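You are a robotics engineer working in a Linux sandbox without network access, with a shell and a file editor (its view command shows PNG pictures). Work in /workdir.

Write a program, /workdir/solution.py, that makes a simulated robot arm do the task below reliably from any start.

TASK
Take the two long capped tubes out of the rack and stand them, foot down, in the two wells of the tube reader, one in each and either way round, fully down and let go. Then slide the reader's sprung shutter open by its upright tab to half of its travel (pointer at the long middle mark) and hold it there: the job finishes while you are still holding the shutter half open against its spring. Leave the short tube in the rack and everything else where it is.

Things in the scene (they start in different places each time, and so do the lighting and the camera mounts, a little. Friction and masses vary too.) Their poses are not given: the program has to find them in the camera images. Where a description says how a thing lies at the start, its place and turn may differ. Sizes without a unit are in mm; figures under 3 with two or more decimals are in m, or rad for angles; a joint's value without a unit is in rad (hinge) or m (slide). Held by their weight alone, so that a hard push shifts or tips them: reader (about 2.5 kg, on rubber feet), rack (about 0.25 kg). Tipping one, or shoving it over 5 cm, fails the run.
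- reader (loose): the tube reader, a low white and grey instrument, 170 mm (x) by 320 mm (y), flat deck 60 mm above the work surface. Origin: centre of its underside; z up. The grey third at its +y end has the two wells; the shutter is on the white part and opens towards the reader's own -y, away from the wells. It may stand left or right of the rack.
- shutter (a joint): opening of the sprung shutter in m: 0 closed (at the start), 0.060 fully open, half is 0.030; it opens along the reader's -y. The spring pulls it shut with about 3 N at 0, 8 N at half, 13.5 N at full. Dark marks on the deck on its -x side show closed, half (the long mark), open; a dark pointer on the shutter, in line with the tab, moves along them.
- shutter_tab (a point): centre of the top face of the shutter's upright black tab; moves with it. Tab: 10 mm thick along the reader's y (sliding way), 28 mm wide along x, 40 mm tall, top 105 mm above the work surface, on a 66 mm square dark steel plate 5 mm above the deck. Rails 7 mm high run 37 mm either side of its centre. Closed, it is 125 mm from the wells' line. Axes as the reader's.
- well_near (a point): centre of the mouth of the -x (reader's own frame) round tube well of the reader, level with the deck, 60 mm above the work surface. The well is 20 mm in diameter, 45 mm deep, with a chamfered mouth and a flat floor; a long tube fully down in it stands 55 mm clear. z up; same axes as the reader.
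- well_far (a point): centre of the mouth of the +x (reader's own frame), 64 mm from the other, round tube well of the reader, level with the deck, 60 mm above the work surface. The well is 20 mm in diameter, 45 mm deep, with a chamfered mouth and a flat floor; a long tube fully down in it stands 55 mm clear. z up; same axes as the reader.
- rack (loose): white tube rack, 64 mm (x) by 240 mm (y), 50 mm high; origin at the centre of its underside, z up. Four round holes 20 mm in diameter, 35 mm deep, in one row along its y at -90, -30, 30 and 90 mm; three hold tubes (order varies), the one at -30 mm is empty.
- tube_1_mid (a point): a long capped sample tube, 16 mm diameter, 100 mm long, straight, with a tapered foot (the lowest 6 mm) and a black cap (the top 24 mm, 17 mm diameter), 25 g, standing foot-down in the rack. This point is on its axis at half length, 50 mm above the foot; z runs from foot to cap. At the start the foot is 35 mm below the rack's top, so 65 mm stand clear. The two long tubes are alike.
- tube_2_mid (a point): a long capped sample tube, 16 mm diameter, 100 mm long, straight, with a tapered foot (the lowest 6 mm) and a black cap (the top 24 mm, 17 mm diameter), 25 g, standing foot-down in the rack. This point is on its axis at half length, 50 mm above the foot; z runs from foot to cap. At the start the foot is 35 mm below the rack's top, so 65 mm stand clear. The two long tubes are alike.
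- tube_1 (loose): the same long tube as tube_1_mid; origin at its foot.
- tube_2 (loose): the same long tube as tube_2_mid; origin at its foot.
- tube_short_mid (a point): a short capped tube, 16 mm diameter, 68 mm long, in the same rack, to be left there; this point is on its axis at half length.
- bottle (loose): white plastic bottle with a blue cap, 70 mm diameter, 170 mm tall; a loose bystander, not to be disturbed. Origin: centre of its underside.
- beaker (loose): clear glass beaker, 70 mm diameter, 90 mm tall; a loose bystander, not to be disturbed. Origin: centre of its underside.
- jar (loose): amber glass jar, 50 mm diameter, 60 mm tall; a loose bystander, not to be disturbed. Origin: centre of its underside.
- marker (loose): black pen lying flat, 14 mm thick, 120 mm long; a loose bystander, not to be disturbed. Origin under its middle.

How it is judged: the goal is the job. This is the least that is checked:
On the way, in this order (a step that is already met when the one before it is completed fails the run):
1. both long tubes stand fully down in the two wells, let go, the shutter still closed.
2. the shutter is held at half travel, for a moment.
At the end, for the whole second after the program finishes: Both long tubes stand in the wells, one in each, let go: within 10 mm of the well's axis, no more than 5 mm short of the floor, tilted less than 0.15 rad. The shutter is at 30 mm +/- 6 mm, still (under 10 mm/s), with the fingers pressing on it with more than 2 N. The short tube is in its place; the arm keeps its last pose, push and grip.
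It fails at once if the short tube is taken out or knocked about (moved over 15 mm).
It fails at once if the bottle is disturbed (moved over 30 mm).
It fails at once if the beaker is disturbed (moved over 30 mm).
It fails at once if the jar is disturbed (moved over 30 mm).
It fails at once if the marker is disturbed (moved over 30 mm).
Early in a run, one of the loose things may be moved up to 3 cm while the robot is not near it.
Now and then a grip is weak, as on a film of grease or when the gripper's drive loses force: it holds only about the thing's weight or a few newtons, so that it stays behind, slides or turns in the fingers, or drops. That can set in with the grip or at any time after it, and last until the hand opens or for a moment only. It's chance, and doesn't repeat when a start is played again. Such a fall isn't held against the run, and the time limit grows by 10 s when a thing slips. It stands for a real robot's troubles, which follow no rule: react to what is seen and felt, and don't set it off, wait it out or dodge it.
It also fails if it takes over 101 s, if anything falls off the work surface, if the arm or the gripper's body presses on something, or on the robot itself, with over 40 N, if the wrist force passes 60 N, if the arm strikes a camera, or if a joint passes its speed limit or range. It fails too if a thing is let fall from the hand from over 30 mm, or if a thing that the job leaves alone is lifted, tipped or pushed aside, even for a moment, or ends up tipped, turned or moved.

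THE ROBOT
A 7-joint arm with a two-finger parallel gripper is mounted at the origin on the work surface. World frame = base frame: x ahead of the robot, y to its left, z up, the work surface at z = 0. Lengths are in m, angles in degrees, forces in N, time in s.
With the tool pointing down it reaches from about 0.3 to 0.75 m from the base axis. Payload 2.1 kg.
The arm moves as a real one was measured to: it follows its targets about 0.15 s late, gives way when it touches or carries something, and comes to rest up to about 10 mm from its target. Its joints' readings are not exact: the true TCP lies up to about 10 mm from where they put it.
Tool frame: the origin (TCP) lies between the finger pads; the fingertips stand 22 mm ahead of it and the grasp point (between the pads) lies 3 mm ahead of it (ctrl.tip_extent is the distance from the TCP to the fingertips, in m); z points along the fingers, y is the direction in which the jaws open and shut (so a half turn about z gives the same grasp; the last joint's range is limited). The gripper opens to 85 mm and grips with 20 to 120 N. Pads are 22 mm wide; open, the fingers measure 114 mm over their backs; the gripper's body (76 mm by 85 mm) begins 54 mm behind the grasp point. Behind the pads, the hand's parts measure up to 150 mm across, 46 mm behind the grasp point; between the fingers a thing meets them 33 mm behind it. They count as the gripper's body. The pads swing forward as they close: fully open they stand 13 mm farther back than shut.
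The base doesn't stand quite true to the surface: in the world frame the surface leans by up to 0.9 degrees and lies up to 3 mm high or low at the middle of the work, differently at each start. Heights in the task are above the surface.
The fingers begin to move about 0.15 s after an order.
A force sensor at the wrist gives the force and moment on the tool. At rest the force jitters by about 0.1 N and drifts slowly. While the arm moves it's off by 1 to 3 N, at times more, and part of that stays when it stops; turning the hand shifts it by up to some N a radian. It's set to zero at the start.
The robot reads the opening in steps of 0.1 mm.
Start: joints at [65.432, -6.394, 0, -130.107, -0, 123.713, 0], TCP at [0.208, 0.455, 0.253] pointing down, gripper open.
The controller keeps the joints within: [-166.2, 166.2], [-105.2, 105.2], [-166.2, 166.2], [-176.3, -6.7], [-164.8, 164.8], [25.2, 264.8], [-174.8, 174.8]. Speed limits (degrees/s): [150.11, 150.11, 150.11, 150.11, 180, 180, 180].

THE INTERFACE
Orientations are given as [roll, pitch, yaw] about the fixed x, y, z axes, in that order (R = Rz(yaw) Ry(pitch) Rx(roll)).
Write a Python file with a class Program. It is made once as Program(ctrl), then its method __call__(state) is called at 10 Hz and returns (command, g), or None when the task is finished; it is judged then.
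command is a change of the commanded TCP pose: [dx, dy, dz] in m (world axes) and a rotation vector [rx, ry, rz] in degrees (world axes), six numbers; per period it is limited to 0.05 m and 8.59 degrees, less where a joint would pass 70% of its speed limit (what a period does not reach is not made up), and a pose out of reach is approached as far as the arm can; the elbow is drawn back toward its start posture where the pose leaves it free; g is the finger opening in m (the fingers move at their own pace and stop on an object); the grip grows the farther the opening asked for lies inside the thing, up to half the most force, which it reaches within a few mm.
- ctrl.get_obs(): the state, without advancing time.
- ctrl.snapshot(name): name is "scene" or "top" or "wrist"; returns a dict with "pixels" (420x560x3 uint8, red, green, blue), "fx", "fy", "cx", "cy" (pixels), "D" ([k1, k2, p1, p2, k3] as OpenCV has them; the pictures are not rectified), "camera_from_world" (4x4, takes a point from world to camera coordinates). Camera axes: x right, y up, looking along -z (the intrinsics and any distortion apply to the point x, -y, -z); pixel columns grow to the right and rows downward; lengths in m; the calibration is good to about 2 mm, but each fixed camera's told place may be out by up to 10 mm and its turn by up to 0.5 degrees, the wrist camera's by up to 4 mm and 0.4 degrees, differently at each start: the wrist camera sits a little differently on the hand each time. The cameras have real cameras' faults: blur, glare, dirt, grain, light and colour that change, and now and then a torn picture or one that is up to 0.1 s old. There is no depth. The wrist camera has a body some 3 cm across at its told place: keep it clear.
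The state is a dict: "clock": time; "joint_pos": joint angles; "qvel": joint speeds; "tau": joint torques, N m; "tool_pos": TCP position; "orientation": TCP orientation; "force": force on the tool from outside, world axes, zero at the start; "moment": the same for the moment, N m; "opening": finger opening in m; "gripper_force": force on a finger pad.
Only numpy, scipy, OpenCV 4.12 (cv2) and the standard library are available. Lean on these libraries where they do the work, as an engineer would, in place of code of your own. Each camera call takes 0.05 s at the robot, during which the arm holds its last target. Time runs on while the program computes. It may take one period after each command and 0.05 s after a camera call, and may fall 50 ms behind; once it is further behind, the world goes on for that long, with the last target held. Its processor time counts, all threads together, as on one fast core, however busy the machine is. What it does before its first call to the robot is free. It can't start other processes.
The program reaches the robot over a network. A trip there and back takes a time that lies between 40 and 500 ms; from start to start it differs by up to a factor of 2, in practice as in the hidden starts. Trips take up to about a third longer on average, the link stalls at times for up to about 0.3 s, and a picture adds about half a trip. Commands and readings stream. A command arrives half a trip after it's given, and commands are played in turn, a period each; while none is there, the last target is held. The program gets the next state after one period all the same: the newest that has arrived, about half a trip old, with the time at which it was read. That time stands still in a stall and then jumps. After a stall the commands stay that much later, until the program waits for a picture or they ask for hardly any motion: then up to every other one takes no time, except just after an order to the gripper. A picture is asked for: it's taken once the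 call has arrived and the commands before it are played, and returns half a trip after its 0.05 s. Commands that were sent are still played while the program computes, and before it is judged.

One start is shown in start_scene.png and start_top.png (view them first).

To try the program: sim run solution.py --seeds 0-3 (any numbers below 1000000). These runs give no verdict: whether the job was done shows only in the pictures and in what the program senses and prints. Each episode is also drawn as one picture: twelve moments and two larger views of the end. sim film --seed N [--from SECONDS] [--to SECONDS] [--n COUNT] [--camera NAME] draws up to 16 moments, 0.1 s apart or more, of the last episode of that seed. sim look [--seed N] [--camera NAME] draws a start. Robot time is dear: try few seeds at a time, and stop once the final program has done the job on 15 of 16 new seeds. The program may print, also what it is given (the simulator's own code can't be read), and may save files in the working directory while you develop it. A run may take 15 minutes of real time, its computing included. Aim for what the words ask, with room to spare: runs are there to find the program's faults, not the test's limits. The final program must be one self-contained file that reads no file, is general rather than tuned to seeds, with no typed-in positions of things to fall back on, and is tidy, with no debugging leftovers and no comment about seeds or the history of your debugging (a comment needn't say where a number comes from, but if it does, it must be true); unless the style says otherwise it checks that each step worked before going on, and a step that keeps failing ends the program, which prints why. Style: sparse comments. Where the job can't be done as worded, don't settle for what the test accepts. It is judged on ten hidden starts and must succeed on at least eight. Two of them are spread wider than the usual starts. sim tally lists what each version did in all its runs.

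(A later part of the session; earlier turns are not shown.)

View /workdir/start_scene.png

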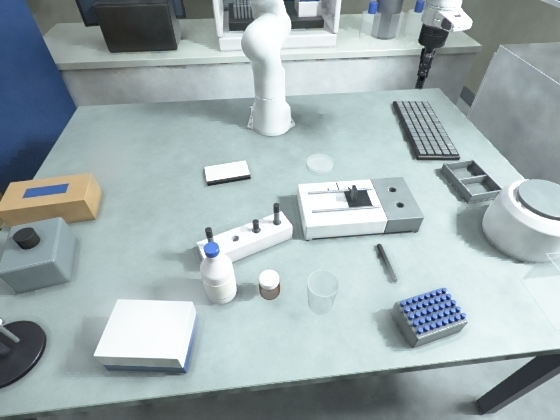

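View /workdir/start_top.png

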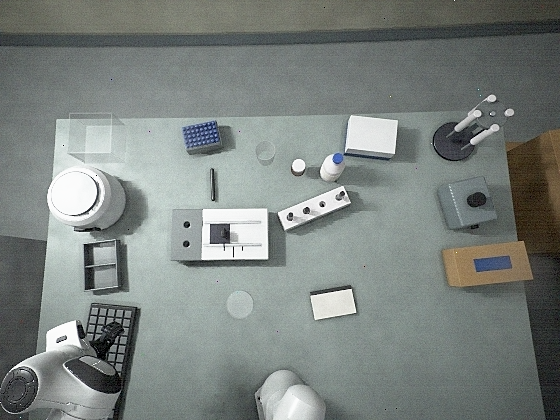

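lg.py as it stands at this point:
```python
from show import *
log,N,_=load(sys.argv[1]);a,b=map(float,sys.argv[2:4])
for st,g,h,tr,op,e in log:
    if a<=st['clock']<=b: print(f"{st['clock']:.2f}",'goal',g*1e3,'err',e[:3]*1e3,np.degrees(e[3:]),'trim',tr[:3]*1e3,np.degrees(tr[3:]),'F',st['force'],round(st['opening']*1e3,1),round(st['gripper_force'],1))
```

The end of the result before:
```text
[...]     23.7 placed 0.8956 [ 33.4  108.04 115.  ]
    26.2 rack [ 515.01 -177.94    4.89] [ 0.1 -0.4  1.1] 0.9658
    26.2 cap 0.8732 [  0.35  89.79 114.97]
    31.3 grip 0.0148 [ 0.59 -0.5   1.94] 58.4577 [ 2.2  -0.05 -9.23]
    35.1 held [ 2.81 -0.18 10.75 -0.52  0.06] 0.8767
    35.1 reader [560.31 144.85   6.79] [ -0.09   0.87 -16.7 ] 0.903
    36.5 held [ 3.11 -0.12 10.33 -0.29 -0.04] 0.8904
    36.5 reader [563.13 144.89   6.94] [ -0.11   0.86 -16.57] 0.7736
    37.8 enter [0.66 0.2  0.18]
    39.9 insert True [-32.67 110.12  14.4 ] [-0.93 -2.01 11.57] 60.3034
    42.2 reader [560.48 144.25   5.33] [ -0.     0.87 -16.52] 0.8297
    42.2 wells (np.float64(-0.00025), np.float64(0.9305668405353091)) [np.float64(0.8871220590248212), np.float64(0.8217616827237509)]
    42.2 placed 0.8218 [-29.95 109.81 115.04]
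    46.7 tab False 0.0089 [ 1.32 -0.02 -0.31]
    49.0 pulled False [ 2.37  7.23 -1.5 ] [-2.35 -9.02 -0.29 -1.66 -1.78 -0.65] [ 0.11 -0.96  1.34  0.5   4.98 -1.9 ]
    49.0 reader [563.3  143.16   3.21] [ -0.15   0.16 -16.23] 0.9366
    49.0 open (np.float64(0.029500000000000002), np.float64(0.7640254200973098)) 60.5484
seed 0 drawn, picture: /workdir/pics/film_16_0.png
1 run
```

```bash
cd /workdir; python3 lg.py 219437.90 6.5 21.5 | cut -c1-140;python3 lg.py 219437.90 26 31.6 | cut -c1-140
```

View /workdir/pics/film_16_0.png

```text
6.53 goal [ 510.45 -148.09  172.99] err [-1.51 16.05 -5.13] [-0.5  -0.34  0.73] trim [0.21 0.45 1.02] [ 0.03 -0.12  0.09] F [ 0.38 -1.65 -0.
6.62 goal [ 510.45 -148.09  172.99] err [-1.27  6.64 -1.92] [-0.33 -0.42  0.29] trim [0.21 0.45 1.02] [ 0.03 -0.12  0.09] F [ 0.65 -0.11 -0.
6.72 goal [ 510.45 -148.09  172.99] err [-1.02 -1.41  0.45] [-0.21 -0.37 -0.06] trim [0.21 0.45 1.02] [ 0.03 -0.12  0.09] F [ 1.25 -0.13 -0.
6.83 goal [ 510.54 -148.08  170.44] err [-0.83 -4.24 -1.82] [-0.12 -0.25 -0.19] trim [0.21 0.44 1.  ] [ 0.03 -0.12  0.09] F [ 0.68 -0.24 -0.
7.17 goal [ 510.69 -148.07  165.71] err [-0.56 -2.2  -8.39] [-0.13 -0.03  0.02] trim [0.2  0.43 0.97] [ 0.03 -0.12  0.08] F [ 0.77 -0.51  0.
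7.28 goal [ 510.78 -148.06  163.16] err [ -0.52  -2.61 -10.83] [-0.13 -0.04 -0.02] trim [0.2  0.42 0.95] [ 0.02 -0.11  0.08] F [ 1.01 -0.57 
7.38 goal [ 510.81 -148.06  157.16] err [  0.14  -2.88 -15.91] [-0.15 -0.08 -0.03] trim [ 0.2  -0.16  0.95] [-0.   -0.13  0.08] F [ 1.21 -0.
7.46 goal [ 510.85 -148.05  151.16] err [  1.24  -2.81 -19.42] [-0.15 -0.12  0.01] trim [ 0.43 -0.72  0.95] [-0.04 -0.15  0.08] F [ 0.82 -0.
7.58 goal [ 510.89 -148.05  145.17] err [  2.19  -2.17 -20.23] [-0.12 -0.17  0.09] trim [ 0.84 -1.16  0.96] [-0.06 -0.19  0.1 ] F [ 1.01 -0.
7.67 goal [ 510.93 -148.04  139.17] err [  2.17  -1.62 -21.71] [-0.06 -0.17  0.13] trim [ 1.24 -1.49  0.96] [-0.07 -0.22  0.12] F [ 0.4  -0.
7.78 goal [ 510.97 -148.04  133.17] err [  2.11  -1.01 -22.23] [ 0.02 -0.17  0.16] trim [ 1.64 -1.69  0.96] [-0.07 -0.26  0.15] F [ 0.81 -0.
7.86 goal [ 511.   -148.03  127.17] err [  2.04  -0.45 -23.06] [ 0.09 -0.18  0.18] trim [ 2.02 -1.79  0.96] [-0.05 -0.29  0.19] F [ 1.36 -0.
7.97 goal [ 511.04 -148.03  121.17] err [  1.72   0.25 -21.67] [ 0.19 -0.19  0.16] trim [ 2.33 -1.74  0.96] [-0.01 -0.33  0.22] F [ 0.41 -0.
8.07 goal [ 511.08 -148.02  115.17] err [  1.32   0.74 -21.54] [ 0.27 -0.19  0.11] trim [ 2.57 -1.6   0.97] [ 0.04 -0.37  0.25] F [ 0.93 -0.
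8.18 goal [ 511.11 -148.02  110.17] err [  0.94   1.02 -20.6 ] [ 0.32 -0.17  0.06] trim [ 2.73 -1.4   0.97] [ 0.11 -0.4   0.26] F [ 0.39 -0.
8.28 goal [ 511.11 -148.02  110.17] err [  0.59   1.06 -14.72] [ 0.31 -0.14  0.02] trim [ 2.83 -1.19  0.97] [ 0.17 -0.43  0.26] F [ 0.97 -0.
8.38 goal [ 511.11 -148.02  110.17] err [ 0.33  0.95 -8.8 ] [ 0.28 -0.12 -0.02] trim [ 2.88 -1.    0.97] [ 0.22 -0.45  0.26] F [ 0.56 -1.33 
8.47 goal [ 511.11 -148.02  110.17] err [ 0.1   0.78 -3.09] [ 0.23 -0.09 -0.05] trim [ 2.9  -0.85  0.97] [ 0.27 -0.47  0.25] F [ 0.57 -0.94 
8.57 goal [ 511.11 -148.02  110.17] err [-0.27  0.65  0.95] [ 0.19 -0.06 -0.06] trim [ 2.9  -0.85  0.97] [ 0.27 -0.47  0.25] F [ 0.91 -0.82 
8.66 goal [ 511.11 -148.02  110.17] err [-0.61  0.49  1.89] [ 0.15 -0.   -0.07] trim [ 2.9  -0.85  0.97] [ 0.27 -0.47  0.25] F [ 0.74 -1.1  
8.78 goal [ 511.11 -148.02  110.17] err [-1.05  0.3   1.81] [ 0.12  0.09 -0.08] trim [ 2.9  -0.85  0.97] [ 0.27 -0.47  0.25] F [ 1.23 -0.78 
8.88 goal [ 511.11 -148.02  110.17] err [-1.17  0.11  1.83] [ 0.08  0.11 -0.08] trim [ 2.67 -0.82  1.33] [ 0.28 -0.45  0.23] F [ 0.75 -0.74 
8.97 goal [ 511.11 -148.02  110.17] err [-1.23 -0.04  1.85] [ 0.04  0.13 -0.08] trim [ 2.42 -0.83  1.7 ] [ 0.29 -0.42  0.22] F [ 0.8  -0.98 
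9.07 goal [ 511.11 -148.02  110.17] err [-1.27 -0.14  1.88] [ 0.    0.14 -0.08] trim [ 2.17 -0.86  2.08] [ 0.29 -0.39  0.2 ] F [ 0.68 -0.93 
9.17 goal [ 511.11 -148.02  110.17] err [-1.27 -0.17  1.91] [-0.03  0.15 -0.07] trim [ 1.91 -0.89  2.46] [ 0.29 -0.36  0.19] F [ 0.7  -0.84 
9.28 goal [ 511.11 -148.02  110.17] err [-1.26 -0.13  1.9 ] [-0.06  0.16 -0.05] trim [ 1.66 -0.92  2.84] [ 0.27 -0.33  0.18] F [ 0.65 -0.78 
9.38 goal [ 511.11 -148.02  110.17] err [-1.58 -0.04  1.1 ] [-0.07  0.25 -0.04] trim [ 1.66 -0.92  2.84] [ 0.27 -0.33  0.18] F [ 0.88 -0.73 
9.45 goal [ 511.11 -148.02  110.17] err [-2.12  0.   -0.34] [-0.06  0.39 -0.03] trim [ 1.66 -0.92  2.84] [ 0.27 -0.33  0.18] F [ 0.76 -0.75 
9.57 goal [ 511.11 -148.02  110.17] err [-2.29 -0.23 -2.78] [-0.09  0.47 -0.04] trim [ 1.66 -0.92  2.84] [ 0.27 -0.33  0.18] F [ 0.92 -0.92 
9.66 goal [ 511.11 -148.02  110.17] err [-2.2  -0.49 -3.86] [-0.12  0.46 -0.06] trim [ 1.22 -1.02  2.07] [ 0.25 -0.24  0.17] F [ 0.88 -1.15 
9.78 goal [ 511.11 -148.02  110.17] err [-2.07 -0.69 -3.99] [-0.16  0.44 -0.06] trim [ 0.81 -1.16  1.27] [ 0.22 -0.15  0.15] F [ 0.71 -1.04 
9.87 goal [ 511.11 -148.02  110.17] err [-2.02 -0.72 -3.96] [-0.19  0.43 -0.05] trim [ 0.4  -1.3   0.48] [ 0.18 -0.07  0.14] F [ 0.77 -1.05 
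9.97 goal [ 511.11 -148.02  110.17] err [-1.85 -0.76 -3.86] [-0.22  0.41 -0.04] trim [ 0.03 -1.45 -0.29] [0.13 0.02 0.14] F [ 0.59 -1.12  0.
10.07 goal [ 511.11 -148.02  110.17] err [-1.17 -1.05 -3.29] [-0.25  0.33 -0.05] trim [-0.2  -1.66 -0.95] [0.08 0.08 0.13] F [ 0.8  -0.56  0
10.18 goal [ 511.11 -148.02  110.17] err [ 0.02 -1.32 -2.34] [-0.25  0.18 -0.11] trim [-0.2  -1.66 -0.95] [0.08 0.08 0.13] F [ 0.92 -0.46  0
10.28 goal [ 511.11 -148.02  110.17] err [ 0.99 -1.24 -1.06] [-0.23  0.02 -0.18] trim [-0.2  -1.66 -0.95] [0.08 0.08 0.13] F [ 0.62 -1.14  0
10.38 goal [ 511.11 -148.02  110.17] err [ 1.69 -0.93  0.33] [-0.2  -0.15 -0.2 ] trim [ 0.14 -1.85 -0.88] [0.04 0.05 0.08] F [ 0.86 -0.86  0
10.47 goal [ 511.11 -148.02  110.17] err [ 2.15 -0.73  1.24] [-0.18 -0.26 -0.21] trim [ 0.57 -1.99 -0.63] [ 0.01 -0.    0.04] F [ 1.14 -0.4 
10.57 goal [ 511.11 -148.02  110.17] err [ 2.25 -0.73  1.47] [-0.17 -0.29 -0.22] trim [ 1.02 -2.14 -0.34] [-0.03 -0.06 -0.  ] F [ 0.82 -0.64
10.67 goal [ 511.11 -148.02  110.17] err [ 2.24 -0.81  1.48] [-0.16 -0.29 -0.21] trim [ 1.47 -2.3  -0.04] [-0.06 -0.12 -0.04] F [ 1.06 -0.59
10.78 goal [ 511.11 -148.02  110.17] err [ 2.24 -0.82  1.49] [-0.14 -0.3  -0.19] trim [ 1.92 -2.47  0.25] [-0.09 -0.18 -0.08] F [ 0.82 -0.57
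10.87 goal [ 511.11 -148.02  110.17] err [ 2.03 -0.73  1.33] [-0.1  -0.29 -0.16] trim [ 1.92 -2.47  0.25] [-0.09 -0.18 -0.08] F [ 0.6  -0.65
10.97 goal [ 511.11 -148.02  110.17] err [ 1.06 -0.43  0.58] [-0.05 -0.19 -0.12] trim [ 1.92 -2.47  0.25] [-0.09 -0.18 -0.08] F [ 0.96 -0.8 
11.07 goal [ 511.11 -148.02  110.17] err [-0.29 -0.   -0.33] [ 0.03 -0.01 -0.08] trim [ 1.92 -2.47  0.25] [-0.09 -0.18 -0.08] F [ 0.68 -0.66
11.14 goal [ 511.11 -148.02  110.17] err [-1.08  0.26 -0.79] [ 0.07  0.11 -0.06] trim [ 1.92 -2.47  0.25] [-0.09 -0.18 -0.08] F [ 0.37 -0.86
11.28 goal [ 511.11 -148.02  110.17] err [-1.48  0.42 -0.87] [ 0.09  0.15 -0.04] trim [ 1.92 -2.47  0.25] [-0.09 -0.18 -0.08] F [ 0.39 -0.79
11.38 goal [ 511.11 -148.02  110.17] err [-1.9   0.52 -1.  ] [ 0.11  0.2  -0.03] trim [ 1.92 -2.47  0.25] [-0.09 -0.18 -0.08] F [ 0.69 -0.95
11.44 goal [ 511.06 -148.03  118.17] err [-2.03  0.54  7.1 ] [ 0.11  0.19 -0.03] trim [ 1.92 -2.47  0.25] [-0.09 -0.18 -0.08] F [ 0.46 -0.66
11.57 goal [ 511.01 -148.03  126.17] err [-2.12  0.54 15.08] [ 0.1   0.2  -0.02] trim [ 1.92 -2.47  0.25] [-0.09 -0.18 -0.08] F [ 0.58 -0.52
11.67 goal [ 510.96 -148.04  134.17] err [-2.17  0.53 23.09] [ 0.1   0.2  -0.02] trim [ 1.92 -2.47  0.25] [-0.09 -0.18 -0.08] F [ 0.5  -0.64
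11.78 goal [ 510.91 -148.05  142.17] err [-3.53  0.78 29.98] [ 0.13  0.34 -0.03] trim [ 1.92 -2.47  0.25] [-0.09 -0.18 -0.08] F [-0.07 -0.61
11.88 goal [ 510.89 -148.05  145.17] err [-5.35  0.75 27.64] [ 0.07  0.33 -0.07] trim [ 1.92 -2.47  0.25] [-0.09 -0.18 -0.08] F [ 0.02 -1.09
11.97 goal [ 510.89 -148.05  145.17] err [-6.63  0.83 18.35] [ 0.    0.39 -0.07] trim [ 1.92 -2.47  0.25] [-0.09 -0.18 -0.08] F [ 0.76 -1.29
12.07 goal [ 510.89 -148.05  145.17] err [-6.66  0.87  8.2 ] [-0.05  0.44 -0.06] trim [ 1.92 -2.47  0.25] [-0.09 -0.18 -0.08] F [ 0.86 -0.46
12.18 goal [ 510.89 -148.05  148.93] err [-6.41  0.72  3.38] [-0.08  0.58 -0.07] trim [ 1.88 -2.42  0.25] [-0.08 -0.18 -0.08] F [ 1.04 -0.78
12.27 goal [ 510.89 -148.05  158.87] err [-5.87  0.54  9.17] [-0.09  0.6  -0.08] trim [ 1.78 -2.3   0.24] [-0.08 -0.17 -0.08] F [ 0.37 -0.33
12.37 goal [ 510.89 -148.05  172.92] err [-5.29  0.64 22.8 ] [-0.09  0.51 -0.08] trim [ 1.65 -2.12  0.22] [-0.07 -0.15 -0.07] F [ 0.57 -0.3 
12.46 goal [ 510.89 -148.05  189.03] err [-4.94  0.86 39.01] [-0.07  0.44 -0.06] trim [ 1.49 -1.92  0.2 ] [-0.07 -0.14 -0.06] F [ 0.58 -0.48
12.57 goal [ 510.89 -148.05  205.13] err [-5.18  1.07 53.46] [-0.06  0.42 -0.06] trim [ 1.34 -1.72  0.18] [-0.06 -0.12 -0.06] F [ 0.81 -0.09
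12.67 goal [ 510.89 -148.05  219.19] err [-6.42  1.06 60.32] [-0.07  0.46 -0.08] trim [ 1.2  -1.54  0.16] [-0.05 -0.11 -0.05] F [ 0.26 -1.06
12.78 goal [ 510.89 -148.05  229.12] err [-8.07  0.73 54.04] [-0.11  0.61 -0.13] trim [ 1.1  -1.42  0.15] [-0.05 -0.1  -0.05] F [ 1.18 -0.46
12.86 goal [ 510.89 -148.05  232.89] err [-8.42  0.18 42.16] [-0.16  0.73 -0.18] trim [ 1.07 -1.37  0.14] [-0.05 -0.1  -0.05] F [ 0.63 -0.91
12.97 goal [ 512.04 -143.68  232.89] err [-6.32  3.65 22.08] [-0.22  0.84 -0.43] trim [ 1.06 -1.36  0.14] [-0.05 -0.1  -0.04] F [ 1.57 -0.91
13.07 goal [ 515.28 -131.32  232.89] err [-1.38 15.26  6.03] [-0.25  0.88 -1.02] trim [ 1.02 -1.32  0.14] [-0.05 -0.1  -0.04] F [ 1.52 -0.36
13.18 goal [ 520.31 -112.11  232.89] err [ 5.15 34.22 -2.96] [-0.25  0.84 -1.88] trim [ 0.97 -1.25  0.13] [-0.04 -0.09 -0.04] F [ 0.73 -0.49
13.28 goal [526.84 -87.2  232.89] err [12.49 58.11 -5.47] [-0.25  0.75 -2.93] trim [ 0.91 -1.17  0.12] [-0.04 -0.08 -0.04] F [ 0.24 -1.35 -0
13.37 goal [534.56 -57.73 232.89] err [19.51 82.72 -4.99] [-0.27  0.67 -4.06] trim [ 0.83 -1.07  0.11] [-0.04 -0.08 -0.04] F [ 0.86 -1.66 -0
13.45 goal [543.18 -24.83 232.89] err [ 26.41 105.86  -4.11] [-0.31  0.59 -5.18] trim [ 0.74 -0.96  0.1 ] [-0.03 -0.07 -0.03] F [ 0.53 -1.32
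13.57 goal [552.4   10.35 232.89] err [ 31.63 115.15  -2.11] [-0.4   0.36 -5.95] trim [ 0.65 -0.84  0.09] [-0.03 -0.06 -0.03] F [ 0.79 -1.88
13.67 goal [561.92  46.67 232.89] err [ 36.89 125.56  -1.8 ] [-0.36  0.32 -6.8 ] trim [ 0.55 -0.71  0.07] [-0.02 -0.05 -0.02] F [ 1.21 -1.4 
13.77 goal [571.44  82.99 232.89] err [ 42.2  129.85  -1.79] [-0.22  0.31 -7.37] trim [ 0.46 -0.59  0.06] [-0.02 -0.04 -0.02] F [ 0.05 -1.37
13.88 goal [580.66 118.16 232.89] err [ 44.03 128.56  -2.35] [-0.06  0.51 -7.56] trim [ 0.36 -0.47  0.05] [-0.02 -0.03 -0.02] F [-0.84 -0.57
13.97 goal [589.28 151.06 232.88] err [ 41.4  126.45  -2.07] [-0.18  0.83 -7.6 ] trim [ 0.28 -0.36  0.04] [-0.01 -0.03 -0.01] F [-0.52 -1.04
14.07 goal [597.   180.53 232.88] err [ 39.2  119.44  -0.5 ] [-0.46  0.71 -7.39] trim [ 0.2  -0.26  0.03] [-0.01 -0.02 -0.01] F [ 1.59 -0.07
14.18 goal [603.53 205.44 232.88] err [ 36.78 107.86   0.42] [-0.61  0.61 -6.96] trim [ 0.13 -0.17  0.02] [-0.01 -0.01 -0.01] F [0.59 0.19 0
14.28 goal [608.56 224.65 232.88] err [33.64 92.15  0.22] [-0.68  0.58 -6.27] trim [ 0.08 -0.11  0.01] [-0.   -0.01 -0.  ] F [ 1.12 -1.32 -0
14.38 goal [611.8  237.01 232.88] err [29.32 72.77 -0.37] [-0.7   0.56 -5.32] trim [ 0.05 -0.07  0.01] [-0. -0. -0.] F [ 1.23 -1.76  0.46] 1
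14.47 goal [612.95 241.38 232.88] err [23.33 49.58 -0.62] [-0.7   0.51 -4.11] trim [ 0.04 -0.05  0.01] [-0. -0. -0.] F [ 0.97 -0.2   0.2 ] 1
14.57 goal [612.95 241.38 232.88] err [16.79 26.71 -0.33] [-0.68  0.41 -2.88] trim [ 0.04 -0.05  0.01] [-0. -0. -0.] F [ 1.06 -0.74  0.11] 1
14.68 goal [612.95 241.38 232.88] err [11.26  9.17  0.3 ] [-0.67  0.27 -1.88] trim [ 0.04 -0.05  0.01] [-0. -0. -0.] F [ 1.05 -0.1  -0.36] 1
14.78 goal [612.95 241.38 232.88] err [ 6.92 -1.45  0.98] [-0.63  0.1  -1.16] trim [ 0.04 -0.05  0.01] [-0. -0. -0.] F [ 1.26 -0.02  0.63] 1
14.87 goal [612.95 241.38 232.88] err [ 3.85 -4.21  1.41] [-0.53 -0.03 -0.71] trim [ 0.04 -0.05  0.01] [-0. -0. -0.] F [ 0.77 -0.58 -0.8 ] 1
14.97 goal [612.95 241.38 232.88] err [ 1.35 -2.13  1.19] [-0.33 -0.06 -0.4 ] trim [ 0.04 -0.05  0.01] [-0. -0. -0.] F [ 0.76 -0.8  -0.34] 1
15.07 goal [612.95 241.38 232.88] err [ 0.2  -0.18  0.53] [-0.17 -0.01 -0.23] trim [ 0.08 -0.09  0.11] [-0.04 -0.01 -0.05] F [ 0.7  -1.31  0
15.17 goal [613.92 241.29 228.97] err [ 0.85 -0.03 -3.6 ] [-0.07  0.09 -0.27] trim [ 0.08 -0.08  0.11] [-0.03 -0.01 -0.05] F [ 0.45 -1.06  0
15.52 goal [616.34 241.06 219.21] err [  3.04  -0.04 -12.93] [ 0.3   0.35 -0.45] trim [ 0.07 -0.08  0.1 ] [-0.03 -0.01 -0.04] F [ 0.48 -1.26
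15.60 goal [619.49 240.77 206.51] err [  6.09  -0.23 -25.66] [ 0.24  0.51 -0.61] trim [ 0.07 -0.07  0.09] [-0.03 -0.   -0.04] F [ 0.83 -1.35
15.72 goal [622.64 240.47 193.81] err [  9.04   0.1  -37.42] [ 0.23  0.62 -0.73] trim [ 0.06 -0.07  0.08] [-0.03 -0.   -0.04] F [ 1.   -0.83
15.81 goal [625.06 240.24 184.04] err [ 10.34   0.8  -42.82] [ 0.25  0.67 -0.76] trim [ 0.06 -0.06  0.08] [-0.02 -0.   -0.03] F [ 0.62 -1.05
15.90 goal [626.03 240.15 180.13] err [  9.33   1.77 -38.  ] [ 0.29  0.56 -0.66] trim [ 0.05 -0.06  0.07] [-0.02 -0.   -0.03] F [ 1.13 -0.82
15.99 goal [626.03 240.15 180.13] err [  6.74   2.92 -25.69] [ 0.35  0.38 -0.49] trim [ 0.05 -0.06  0.07] [-0.02 -0.   -0.03] F [ 0.38 -1.13
16.11 goal [626.03 240.15 180.13] err [ 3.34  3.94 -8.99] [ 0.4   0.15 -0.29] trim [ 0.05 -0.06  0.07] [-0.02 -0.   -0.03] F [ 1.02 -1.3  -0
16.21 goal [626.03 240.15 180.13] err [0.61 3.92 1.01] [ 0.45  0.06 -0.21] trim [ 0.05 -0.06  0.07] [-0.02 -0.   -0.03] F [ 1.16 -1.75 -1.42
16.32 goal [626.03 240.15 180.13] err [-1.35  3.23  4.3 ] [ 0.51  0.11 -0.21] trim [ 0.05 -0.06  0.07] [-0.02 -0.   -0.03] F [ 0.91 -1.1  -0
16.40 goal [626.03 240.15 180.13] err [-2.44  2.39  3.06] [ 0.53  0.3  -0.26] trim [ 0.05 -0.06  0.07] [-0.02 -0.   -0.03] F [ 0.45 -1.41 -0
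16.52 goal [626.09 240.33 177.51] err [-3.33  1.65 -0.87] [ 0.52  0.53 -0.36] trim [ 0.05 -0.06  0.07] [-0.02 -0.   -0.03] F [ 1.07 -0.74 -0
16.83 goal [626.15 240.51 174.89] err [-3.55  2.62 -3.26] [ 0.76  0.65 -0.39] trim [ 0.05 -0.06  0.07] [-0.02 -0.   -0.03] F [ 0.92 -0.95 -0
16.93 goal [626.15 240.51 174.89] err [-3.55  2.64 -3.24] [ 0.78  0.66 -0.39] trim [ 0.05 -0.06  0.07] [-0.02 -0.   -0.03] F [ 1.06 -1.11 -0
17.04 goal [626.15 240.51 174.89] err [-3.55  2.71 -3.13] [ 0.83  0.67 -0.4 ] trim [ 0.05 -0.06  0.07] [-0.02 -0.   -0.03] F [ 0.9  -1.26  0
17.13 goal [626.15 240.51 174.89] err [-3.32  2.77 -2.16] [ 0.92  0.61 -0.41] trim [ 0.05 -0.06  0.07] [-0.02 -0.   -0.03] F [ 0.91 -0.97  0
17.24 goal [626.15 240.51 174.89] err [-2.8   2.79 -0.05] [ 1.06  0.47 -0.44] trim [ 0.05 -0.06  0.07] [-0.02 -0.   -0.03] F [ 0.83 -1.31 -0
17.34 goal [626.15 240.51 174.89] err [-2.57  2.83  0.9 ] [ 1.13  0.41 -0.42] trim [-0.46  0.51  0.25] [ 0.2   0.08 -0.11] F [ 0.94 -1.24 -0
17.43 goal [626.15 240.51 174.89] err [-2.56  2.89  0.97] [ 1.14  0.41 -0.37] trim [-0.97  1.09  0.45] [ 0.43  0.16 -0.19] F [ 0.84 -1.28 -0
17.54 goal [626.15 240.51 174.89] err [-2.53  2.9   1.04] [ 1.14  0.4  -0.3 ] trim [-1.48  1.67  0.65] [ 0.66  0.24 -0.25] F [ 0.87 -1.34 -0
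17.63 goal [626.15 240.51 174.89] err [-1.84  1.36  1.1 ] [0.65 0.19 0.08] trim [-1.48  1.67  0.65] [ 0.66  0.24 -0.25] F [ 0.86 -0.57 -0.82
17.74 goal [626.15 240.51 174.89] err [-1.   -0.52  1.17] [ 0.   -0.09  0.54] trim [-1.68  1.56  0.89] [ 0.66  0.22 -0.14] F [ 0.4  -1.03 -0
17.84 goal [626.15 240.51 174.89] err [-0.63 -1.34  1.19] [-0.33 -0.24  0.54] trim [-1.8   1.3   1.13] [ 0.59  0.17 -0.03] F [ 0.89 -0.73 -0
17.93 goal [626.15 240.51 174.89] err [-0.52 -1.65  1.09] [-0.5  -0.29  0.49] trim [-1.91  0.97  1.34] [0.49 0.11 0.07] F [ 0.94 -0.82 -0.19
18.03 goal [626.15 240.51 174.89] err [-0.51 -1.61  0.76] [-0.58 -0.31  0.44] trim [-2.01  0.65  1.5 ] [0.38 0.05 0.15] F [ 1.06 -1.05 -0.1 
18.12 goal [626.15 240.51 174.89] err [-0.38 -1.3   0.1 ] [-0.58 -0.27  0.34] trim [-2.09  0.39  1.52] [ 0.26 -0.    0.22] F [ 1.03 -0.95 -0
18.24 goal [626.1  240.51 171.39] err [-0.01 -0.83 -4.17] [-0.53 -0.23  0.14] trim [-2.08  0.22  1.52] [ 0.15 -0.05  0.25] F [ 0.54 -1.52 -0
18.34 goal [626.05 240.51 167.89] err [ 0.46 -0.66 -7.92] [-0.41 -0.2  -0.02] trim [-1.97  0.09  1.51] [ 0.07 -0.09  0.25] F [ 0.96 -1.47 -0
18.38 goal [626.01 240.51 164.39] err [  0.6   -0.7  -11.44] [-0.37 -0.2  -0.04] trim [-1.81 -0.05  1.51] [-0.   -0.13  0.24] F [ 1.   -1.19
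18.54 goal [625.96 240.51 160.89] err [  1.71  -0.52 -13.59] [-0.16 -0.24 -0.11] trim [-1.44 -0.15  1.51] [-0.04 -0.18  0.21] F [ 0.89 -0.89
18.64 goal [625.91 240.51 157.39] err [  2.98   0.39 -14.13] [-0.04 -0.31 -0.1 ] trim [-0.8  -0.08  1.5 ] [-0.04 -0.24  0.19] F [ 0.51 -0.66
18.73 goal [625.87 240.51 153.89] err [  3.47   0.99 -15.51] [ 0.01 -0.3  -0.09] trim [-0.07  0.12  1.49] [-0.04 -0.3   0.18] F [ 0.61 -1.01
18.84 goal [625.82 240.51 150.39] err [  3.63   1.46 -15.65] [ 0.07 -0.24 -0.07] trim [0.7  0.41 1.48] [-0.03 -0.35  0.16] F [ 0.58 -0.66 -0
18.94 goal [625.77 240.51 146.89] err [  3.45   1.62 -15.61] [ 0.11 -0.2  -0.07] trim [1.43 0.74 1.47] [-0.   -0.38  0.15] F [ 1.16 -0.97 -0
19.03 goal [625.72 240.51 143.39] err [  3.     1.66 -15.67] [ 0.14 -0.14 -0.07] trim [2.08 1.07 1.46] [ 0.03 -0.41  0.13] F [ 0.75 -1.06 -0
19.13 goal [625.68 240.51 139.89] err [  2.26   1.58 -15.52] [ 0.16 -0.06 -0.07] trim [2.08 1.07 1.46] [ 0.03 -0.41  0.13] F [ 0.83 -1.1   0
19.23 goal [625.63 240.5  136.39] err [  1.12   1.12 -15.91] [ 0.14  0.1  -0.08] trim [2.08 1.07 1.46] [ 0.03 -0.41  0.13] F [ 0.41 -0.64  0
19.33 goal [625.58 240.5  132.89] err [  0.75   1.09 -15.84] [ 0.19  0.09 -0.09] trim [2.08 1.07 1.46] [ 0.03 -0.41  0.13] F [ 0.36 -1.43 -0
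19.44 goal [625.54 240.5  129.39] err [  0.13   1.02 -15.32] [ 0.22  0.11 -0.09] trim [2.08 1.07 1.46] [ 0.03 -0.41  0.13] F [ 0.83 -0.84 -0
19.54 goal [625.49 240.5  125.89] err [ -0.3    0.93 -15.17] [ 0.25  0.13 -0.09] trim [2.08 1.07 1.46] [ 0.03 -0.41  0.13] F [ 1.09 -1.07  0
19.63 goal [625.44 240.5  122.39] err [ -0.47   0.93 -15.43] [ 0.28  0.13 -0.1 ] trim [2.08 1.07 1.46] [ 0.03 -0.41  0.13] F [ 0.75 -0.51  0
19.72 goal [625.4  240.5  118.89] err [ -0.52   0.96 -16.06] [ 0.3   0.14 -0.11] trim [2.08 1.07 1.46] [ 0.03 -0.41  0.13] F [ 0.54 -1.17  0
19.83 goal [625.35 240.5  115.39] err [ -0.5    1.04 -15.58] [ 0.33  0.14 -0.11] trim [2.08 1.07 1.46] [ 0.03 -0.41  0.13] F [ 0.55 -1.25 -0
19.94 goal [625.3  240.5  111.89] err [ -0.48   1.13 -15.36] [ 0.35  0.15 -0.12] trim [2.08 1.07 1.46] [ 0.03 -0.41  0.13] F [ 0.66 -1.19 -0
20.03 goal [625.3  240.5  111.89] err [ -0.47   1.12 -12.2 ] [ 0.36  0.17 -0.13] trim [2.08 1.07 1.46] [ 0.03 -0.41  0.13] F [ 0.84 -0.96 -0
20.14 goal [625.3  240.5  111.89] err [-0.46  1.09 -8.45] [ 0.37  0.19 -0.14] trim [2.08 1.07 1.46] [ 0.03 -0.41  0.13] F [ 1.03 -1.25 -0.08
20.24 goal [625.3  240.5  111.89] err [-0.45  1.06 -4.99] [ 0.38  0.2  -0.15] trim [2.08 1.07 1.46] [ 0.03 -0.41  0.13] F [ 0.61 -1.09 -0.21
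20.34 goal [625.3  240.5  111.89] err [-0.89  1.02 -3.07] [ 0.37  0.3  -0.15] trim [2.06 1.07 0.53] [ 0.03 -0.41  0.13] F [-0.14 -1.53  5.67
20.43 goal [625.3  240.5  111.89] err [-0.9   0.98 -3.09] [ 0.38  0.3  -0.15] trim [ 2.05  1.07 -0.39] [ 0.03 -0.41  0.13] F [-0.37 -1.84  6
20.54 goal [625.3  240.5  111.89] err [-0.89  0.96 -3.08] [ 0.4   0.31 -0.16] trim [ 2.04  1.07 -1.32] [ 0.03 -0.41  0.13] F [-0.33 -1.76  6
20.64 goal [625.3  240.5  111.89] err [-0.87  0.93 -3.08] [ 0.41  0.32 -0.17] trim [ 2.03  1.07 -2.25] [ 0.03 -0.41  0.13] F [-0.2  -1.84  6
20.74 goal [625.3  240.5  111.89] err [-0.87  0.92 -3.07] [ 0.43  0.32 -0.18] trim [ 2.01  1.07 -3.17] [ 0.03 -0.41  0.13] F [-0.36 -1.62  6
20.83 goal [625.3  240.5  111.89] err [-0.86  0.9  -3.07] [ 0.45  0.33 -0.19] trim [ 2.    1.07 -4.1 ] [ 0.03 -0.41  0.13] F [-0.31 -1.56  6
20.93 goal [625.3  240.5  111.89] err [-0.85  0.88 -3.07] [ 0.47  0.34 -0.19] trim [ 1.99  1.07 -5.02] [ 0.03 -0.41  0.13] F [-0.36 -1.43  6
21.04 goal [625.3  240.5  111.89] err [-0.83  0.87 -3.05] [ 0.49  0.34 -0.2 ] trim [ 1.98  1.07 -5.94] [ 0.03 -0.41  0.13] F [-0.33 -1.37  6
21.13 goal [625.3  240.5  111.89] err [-0.79  0.86 -3.02] [ 0.5   0.34 -0.21] trim [ 1.96  1.07 -6.85] [ 0.03 -0.41  0.13] F [-0.22 -1.2   7
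21.24 goal [625.34 240.5  114.88] err [-0.75  0.85  0.01] [ 0.51  0.35 -0.22] trim [ 2.06  1.07 -0.03] [ 0.03 -0.41  0.13] F [-0.29 -1.29  8
21.34 goal [625.34 240.5  114.88] err [-0.78  0.86  0.05] [ 0.52  0.37 -0.22] trim [ 2.06  1.07 -0.03] [ 0.03 -0.41  0.13] F [-0.47 -1.23  8
21.44 goal [625.34 240.5  114.88] err [-0.8   0.88  0.09] [ 0.53  0.39 -0.22] trim [ 2.06  1.07 -0.03] [ 0.03 -0.41  0.13] F [-0.64 -1.12  9
26.00 goal [508.58 -87.83 173.22] err [-0.59  2.91 -0.59] [ 0.4  -0.14  0.07] trim [ 0.01  0.1  -0.05] [ 0.01 -0.02  0.01] F [ 0.68 -0.72  0
26.12 goal [508.58 -87.83 173.22] err [-0.36  1.16 -0.08] [ 0.39 -0.17 -0.12] trim [-0.06  0.34 -0.06] [ 0.09 -0.05 -0.01] F [ 1.18 -0.77  0
26.22 goal [509.6  -87.99 171.1 ] err [ 0.79  0.31 -1.94] [ 0.39 -0.2  -0.35] trim [-0.06  0.33 -0.06] [ 0.09 -0.05 -0.01] F [ 0.68 -0.62 -0
26.66 goal [511.51 -88.29 167.14] err [ 3.03  0.48 -5.88] [ 0.37 -0.2  -0.56] trim [-0.06  0.32 -0.06] [ 0.08 -0.05 -0.01] F [ 0.64 -0.75  0
26.76 goal [512.53 -88.45 165.01] err [ 4.09  0.35 -8.02] [ 0.38 -0.2  -0.71] trim [-0.05  0.31 -0.06] [ 0.08 -0.05 -0.01] F [ 0.65 -1.04 -0
26.86 goal [512.58 -88.44 159.01] err [  3.98   0.16 -13.87] [ 0.32 -0.17 -0.64] trim [ 0.72  0.34 -0.05] [ 0.15 -0.08 -0.14] F [ 0.08 -0.9 
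26.92 goal [512.62 -88.43 153.01] err [  3.52  -0.1  -19.09] [ 0.21 -0.09 -0.51] trim [ 1.4   0.31 -0.05] [ 0.19 -0.1  -0.24] F [ 0.63 -0.52
26.92 goal [512.66 -88.42 147.01] err [  3.56  -0.09 -25.08] [ 0.21 -0.09 -0.51] trim [ 1.4   0.31 -0.05] [ 0.19 -0.1  -0.24] F [ 0.63 -0.52
27.16 goal [512.7  -88.41 141.01] err [  1.42  -0.09 -22.07] [ 0.05 -0.07  0.04] trim [ 1.65  0.28 -0.05] [ 0.2  -0.11 -0.23] F [ 0.84 -1.07
27.23 goal [512.74 -88.4  135.01] err [  1.63   0.07 -24.24] [ 0.01 -0.19  0.13] trim [ 1.95  0.29 -0.04] [ 0.2  -0.15 -0.21] F [ 0.98 -0.47
27.36 goal [512.78 -88.39 129.01] err [  1.33   0.41 -26.02] [ 0.   -0.24  0.22] trim [ 2.18  0.36 -0.04] [ 0.2  -0.2  -0.16] F [ 0.73 -0.64
27.45 goal [512.82 -88.37 123.01] err [  1.15   0.52 -28.4 ] [ 0.   -0.22  0.27] trim [ 2.37  0.45 -0.04] [ 0.2  -0.25 -0.11] F [ 1.03 -0.59
27.55 goal [512.86 -88.36 117.01] err [  1.37   0.56 -28.69] [ 0.01 -0.25  0.32] trim [ 2.6   0.56 -0.04] [ 0.2  -0.29 -0.05] F [ 0.98 -0.26
27.64 goal [512.9  -88.35 112.01] err [  1.43   0.53 -27.66] [ 0.03 -0.26  0.35] trim [ 2.85  0.65 -0.04] [ 0.21 -0.35  0.02] F [ 0.46 -0.44
27.74 goal [512.9  -88.35 112.01] err [  1.12   0.47 -21.13] [ 0.05 -0.25  0.39] trim [ 3.05  0.74 -0.04] [ 0.22 -0.4   0.1 ] F [ 0.61 -0.79
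27.84 goal [512.9  -88.35 112.01] err [  0.71   0.41 -14.97] [ 0.07 -0.22  0.4 ] trim [ 3.17  0.82 -0.03] [ 0.23 -0.44  0.18] F [ 0.47 -0.42
27.94 goal [512.9  -88.35 112.01] err [ 0.39  0.32 -9.07] [ 0.08 -0.18  0.38] trim [ 3.23  0.88 -0.03] [ 0.25 -0.48  0.26] F [ 0.43 -1.22  0
28.06 goal [512.9  -88.35 112.01] err [ 0.08  0.15 -2.47] [ 0.09 -0.13  0.32] trim [ 3.24  0.91 -0.03] [ 0.27 -0.5   0.32] F [ 1.14 -0.91  0
28.15 goal [512.9  -88.35 112.01] err [-0.31  0.02  1.48] [ 0.1  -0.09  0.25] trim [ 3.24  0.91 -0.03] [ 0.27 -0.5   0.32] F [ 1.26 -0.46 -0
28.26 goal [512.9  -88.35 112.01] err [-0.9  -0.13  2.84] [0.1  0.01 0.17] trim [ 3.24  0.91 -0.03] [ 0.27 -0.5   0.32] F [ 0.47 -0.58 -0.44
28.35 goal [512.9  -88.35 112.01] err [-1.33 -0.25  2.72] [0.09 0.1  0.1 ] trim [ 3.24  0.91 -0.03] [ 0.27 -0.5   0.32] F [ 0.88 -0.62  0.22
28.42 goal [512.9  -88.35 112.01] err [-1.49 -0.34  2.68] [0.07 0.14 0.05] trim [2.95 0.84 0.5 ] [ 0.28 -0.48  0.33] F [ 0.71 -0.62  0.39] 4
28.42 goal [512.9  -88.35 112.01] err [-1.49 -0.34  2.68] [0.07 0.14 0.05] trim [2.95 0.84 0.5 ] [ 0.28 -0.48  0.33] F [ 0.71 -0.62  0.39] 4
28.42 goal [512.9  -88.35 112.01] err [-1.49 -0.34  2.68] [0.07 0.14 0.05] trim [2.95 0.84 0.5 ] [ 0.28 -0.48  0.33] F [ 0.71 -0.62  0.39] 4
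28.76 goal [512.9  -88.35 112.01] err [-1.7  -0.77  2.69] [-0.01  0.18 -0.05] trim [2.61 0.69 1.04] [ 0.28 -0.44  0.32] F [ 1.1  -0.5   0.14
28.86 goal [512.9  -88.35 112.01] err [-1.7  -0.78  2.7 ] [-0.03  0.19 -0.04] trim [2.27 0.53 1.58] [ 0.27 -0.4   0.31] F [ 1.07 -0.4   0.19
28.95 goal [512.9  -88.35 112.01] err [-1.68 -0.69  2.71] [-0.04  0.19 -0.03] trim [1.93 0.39 2.12] [ 0.27 -0.36  0.31] F [ 1.09 -0.49  0.16
29.05 goal [512.9  -88.35 112.01] err [-1.66 -0.61  2.72] [-0.06  0.19 -0.01] trim [1.6  0.27 2.67] [ 0.25 -0.33  0.31] F [ 0.91 -0.53  0.14
29.16 goal [512.9  -88.35 112.01] err [-1.67 -0.64  2.71] [-0.08  0.19 -0.01] trim [1.26 0.14 3.21] [ 0.24 -0.29  0.3 ] F [ 1.15 -0.76  0.1 
29.23 goal [512.9  -88.35 112.01] err [-1.89 -0.6   2.19] [-0.09  0.25 -0.  ] trim [0.89 0.02 3.65] [ 0.22 -0.24  0.3 ] F [ 0.94 -1.05 -0.46
29.36 goal [512.9  -88.35 112.01] err [-2.59 -0.41 -0.44] [-0.08  0.46  0.02] trim [0.89 0.02 3.65] [ 0.22 -0.24  0.3 ] F [ 0.76 -0.88  0.34
29.44 goal [512.9  -88.35 112.01] err [-2.54 -0.4  -2.28] [-0.1   0.49  0.03] trim [0.89 0.02 3.65] [ 0.22 -0.24  0.3 ] F [ 0.91 -0.61  0.3 
29.56 goal [512.9  -88.35 112.01] err [-2.25 -0.58 -3.69] [-0.13  0.45  0.03] trim [ 0.44 -0.1   2.91] [ 0.19 -0.15  0.31] F [ 0.67 -0.48 -0
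29.66 goal [512.9  -88.35 112.01] err [-1.97 -0.83 -3.97] [-0.15  0.39  0.01] trim [ 0.04 -0.26  2.11] [ 0.16 -0.07  0.31] F [ 0.9  -0.67 -0
29.76 goal [512.9  -88.35 112.01] err [-1.74 -1.04 -3.99] [-0.17  0.33 -0.01] trim [-0.3  -0.47  1.31] [ 0.13 -0.    0.31] F [ 0.88 -0.34 -0
29.86 goal [512.9  -88.35 112.01] err [-1.64 -1.09 -3.98] [-0.18  0.31 -0.01] trim [-0.63 -0.69  0.52] [0.09 0.06 0.31] F [ 1.01 -0.38 -0.03
29.95 goal [512.9  -88.35 112.01] err [-1.58 -1.05 -3.96] [-0.19  0.3   0.  ] trim [-0.95 -0.9  -0.27] [0.05 0.12 0.31] F [ 0.9  -0.4  -0.14
30.06 goal [512.9  -88.35 112.01] err [-1.04 -0.99 -3.62] [-0.2   0.23  0.  ] trim [-1.16 -1.1  -1.  ] [0.01 0.17 0.31] F [ 1.02 -0.77  0.13
30.15 goal [512.9  -88.35 112.01] err [-0.04 -0.94 -2.88] [-0.2   0.12 -0.02] trim [-1.16 -1.1  -1.  ] [0.01 0.17 0.31] F [ 0.75 -0.64  0.33
30.15 goal [512.9  -88.35 112.01] err [-0.04 -0.94 -2.88] [-0.2   0.12 -0.02] trim [-1.16 -1.1  -1.  ] [0.01 0.17 0.31] F [ 0.75 -0.64  0.33
30.34 goal [512.9  -88.35 112.01] err [ 2.13 -0.66 -1.  ] [-0.16 -0.15 -0.09] trim [-0.73 -1.23 -1.2 ] [-0.02  0.14  0.29] F [ 1.14 -0.61 -0
30.45 goal [512.9  -88.35 112.01] err [ 2.73 -0.31  0.1 ] [-0.12 -0.29 -0.13] trim [-0.73 -1.23 -1.2 ] [-0.02  0.14  0.29] F [ 1.08 -0.71 -0
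30.56 goal [512.9  -88.35 112.01] err [3.23 0.02 1.12] [-0.09 -0.41 -0.18] trim [-0.73 -1.23 -1.2 ] [-0.02  0.14  0.29] F [ 0.88 -0.96  0.21
30.66 goal [512.9  -88.35 112.01] err [3.45 0.1  1.6 ] [-0.07 -0.47 -0.21] trim [-0.73 -1.23 -1.2 ] [-0.02  0.14  0.29] F [ 1.01 -0.77  0.18
30.75 goal [512.9  -88.35 112.01] err [3.43 0.06 1.61] [-0.07 -0.46 -0.24] trim [-0.73 -1.23 -1.2 ] [-0.02  0.14  0.29] F [ 0.77 -0.5   0.24
30.86 goal [512.9  -88.35 112.01] err [2.9  0.1  1.44] [-0.04 -0.35 -0.27] trim [-0.73 -1.23 -1.2 ] [-0.02  0.14  0.29] F [ 0.9  -0.54  0.47
30.96 goal [512.9  -88.35 112.01] err [2.62 0.1  1.35] [-0.02 -0.29 -0.29] trim [-0.73 -1.23 -1.2 ] [-0.02  0.14  0.29] F [ 0.81 -0.8   0.47
31.03 goal [512.9  -88.35 112.01] err [2.59 0.09 1.36] [-0.02 -0.28 -0.3 ] trim [-0.73 -1.23 -1.2 ] [-0.02  0.14  0.29] F [ 0.8  -0.77  0.25
31.16 goal [512.9  -88.35 112.01] err [2.22 0.1  1.23] [-0.01 -0.22 -0.32] trim [-0.73 -1.23 -1.2 ] [-0.02  0.14  0.29] F [ 0.66 -0.43  2.13
31.26 goal [512.84 -88.37 120.01] err [2.17 0.08 9.23] [-0.02 -0.22 -0.32] trim [-0.29 -1.21 -1.19] [-0.02  0.09  0.23] F [ 0.59 -0.5   1.94
31.36 goal [512.79 -88.38 128.01] err [ 2.11  0.07 17.24] [-0.02 -0.22 -0.32] trim [ 0.16 -1.19 -1.19] [-0.03  0.05  0.16] F [ 0.64 -0.53  2
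31.46 goal [512.73 -88.4  136.01] err [ 2.06  0.06 25.24] [-0.02 -0.22 -0.32] trim [ 0.61 -1.17 -1.19] [-0.03  0.01  0.1 ] F [ 0.6  -0.53  2
31.56 goal [512.68 -88.41 144.01] err [ 2.01  0.05 33.25] [-0.02 -0.22 -0.32] trim [ 1.05 -1.15 -1.18] [-0.04 -0.04  0.03] F [ 0.64 -0.53  2
```

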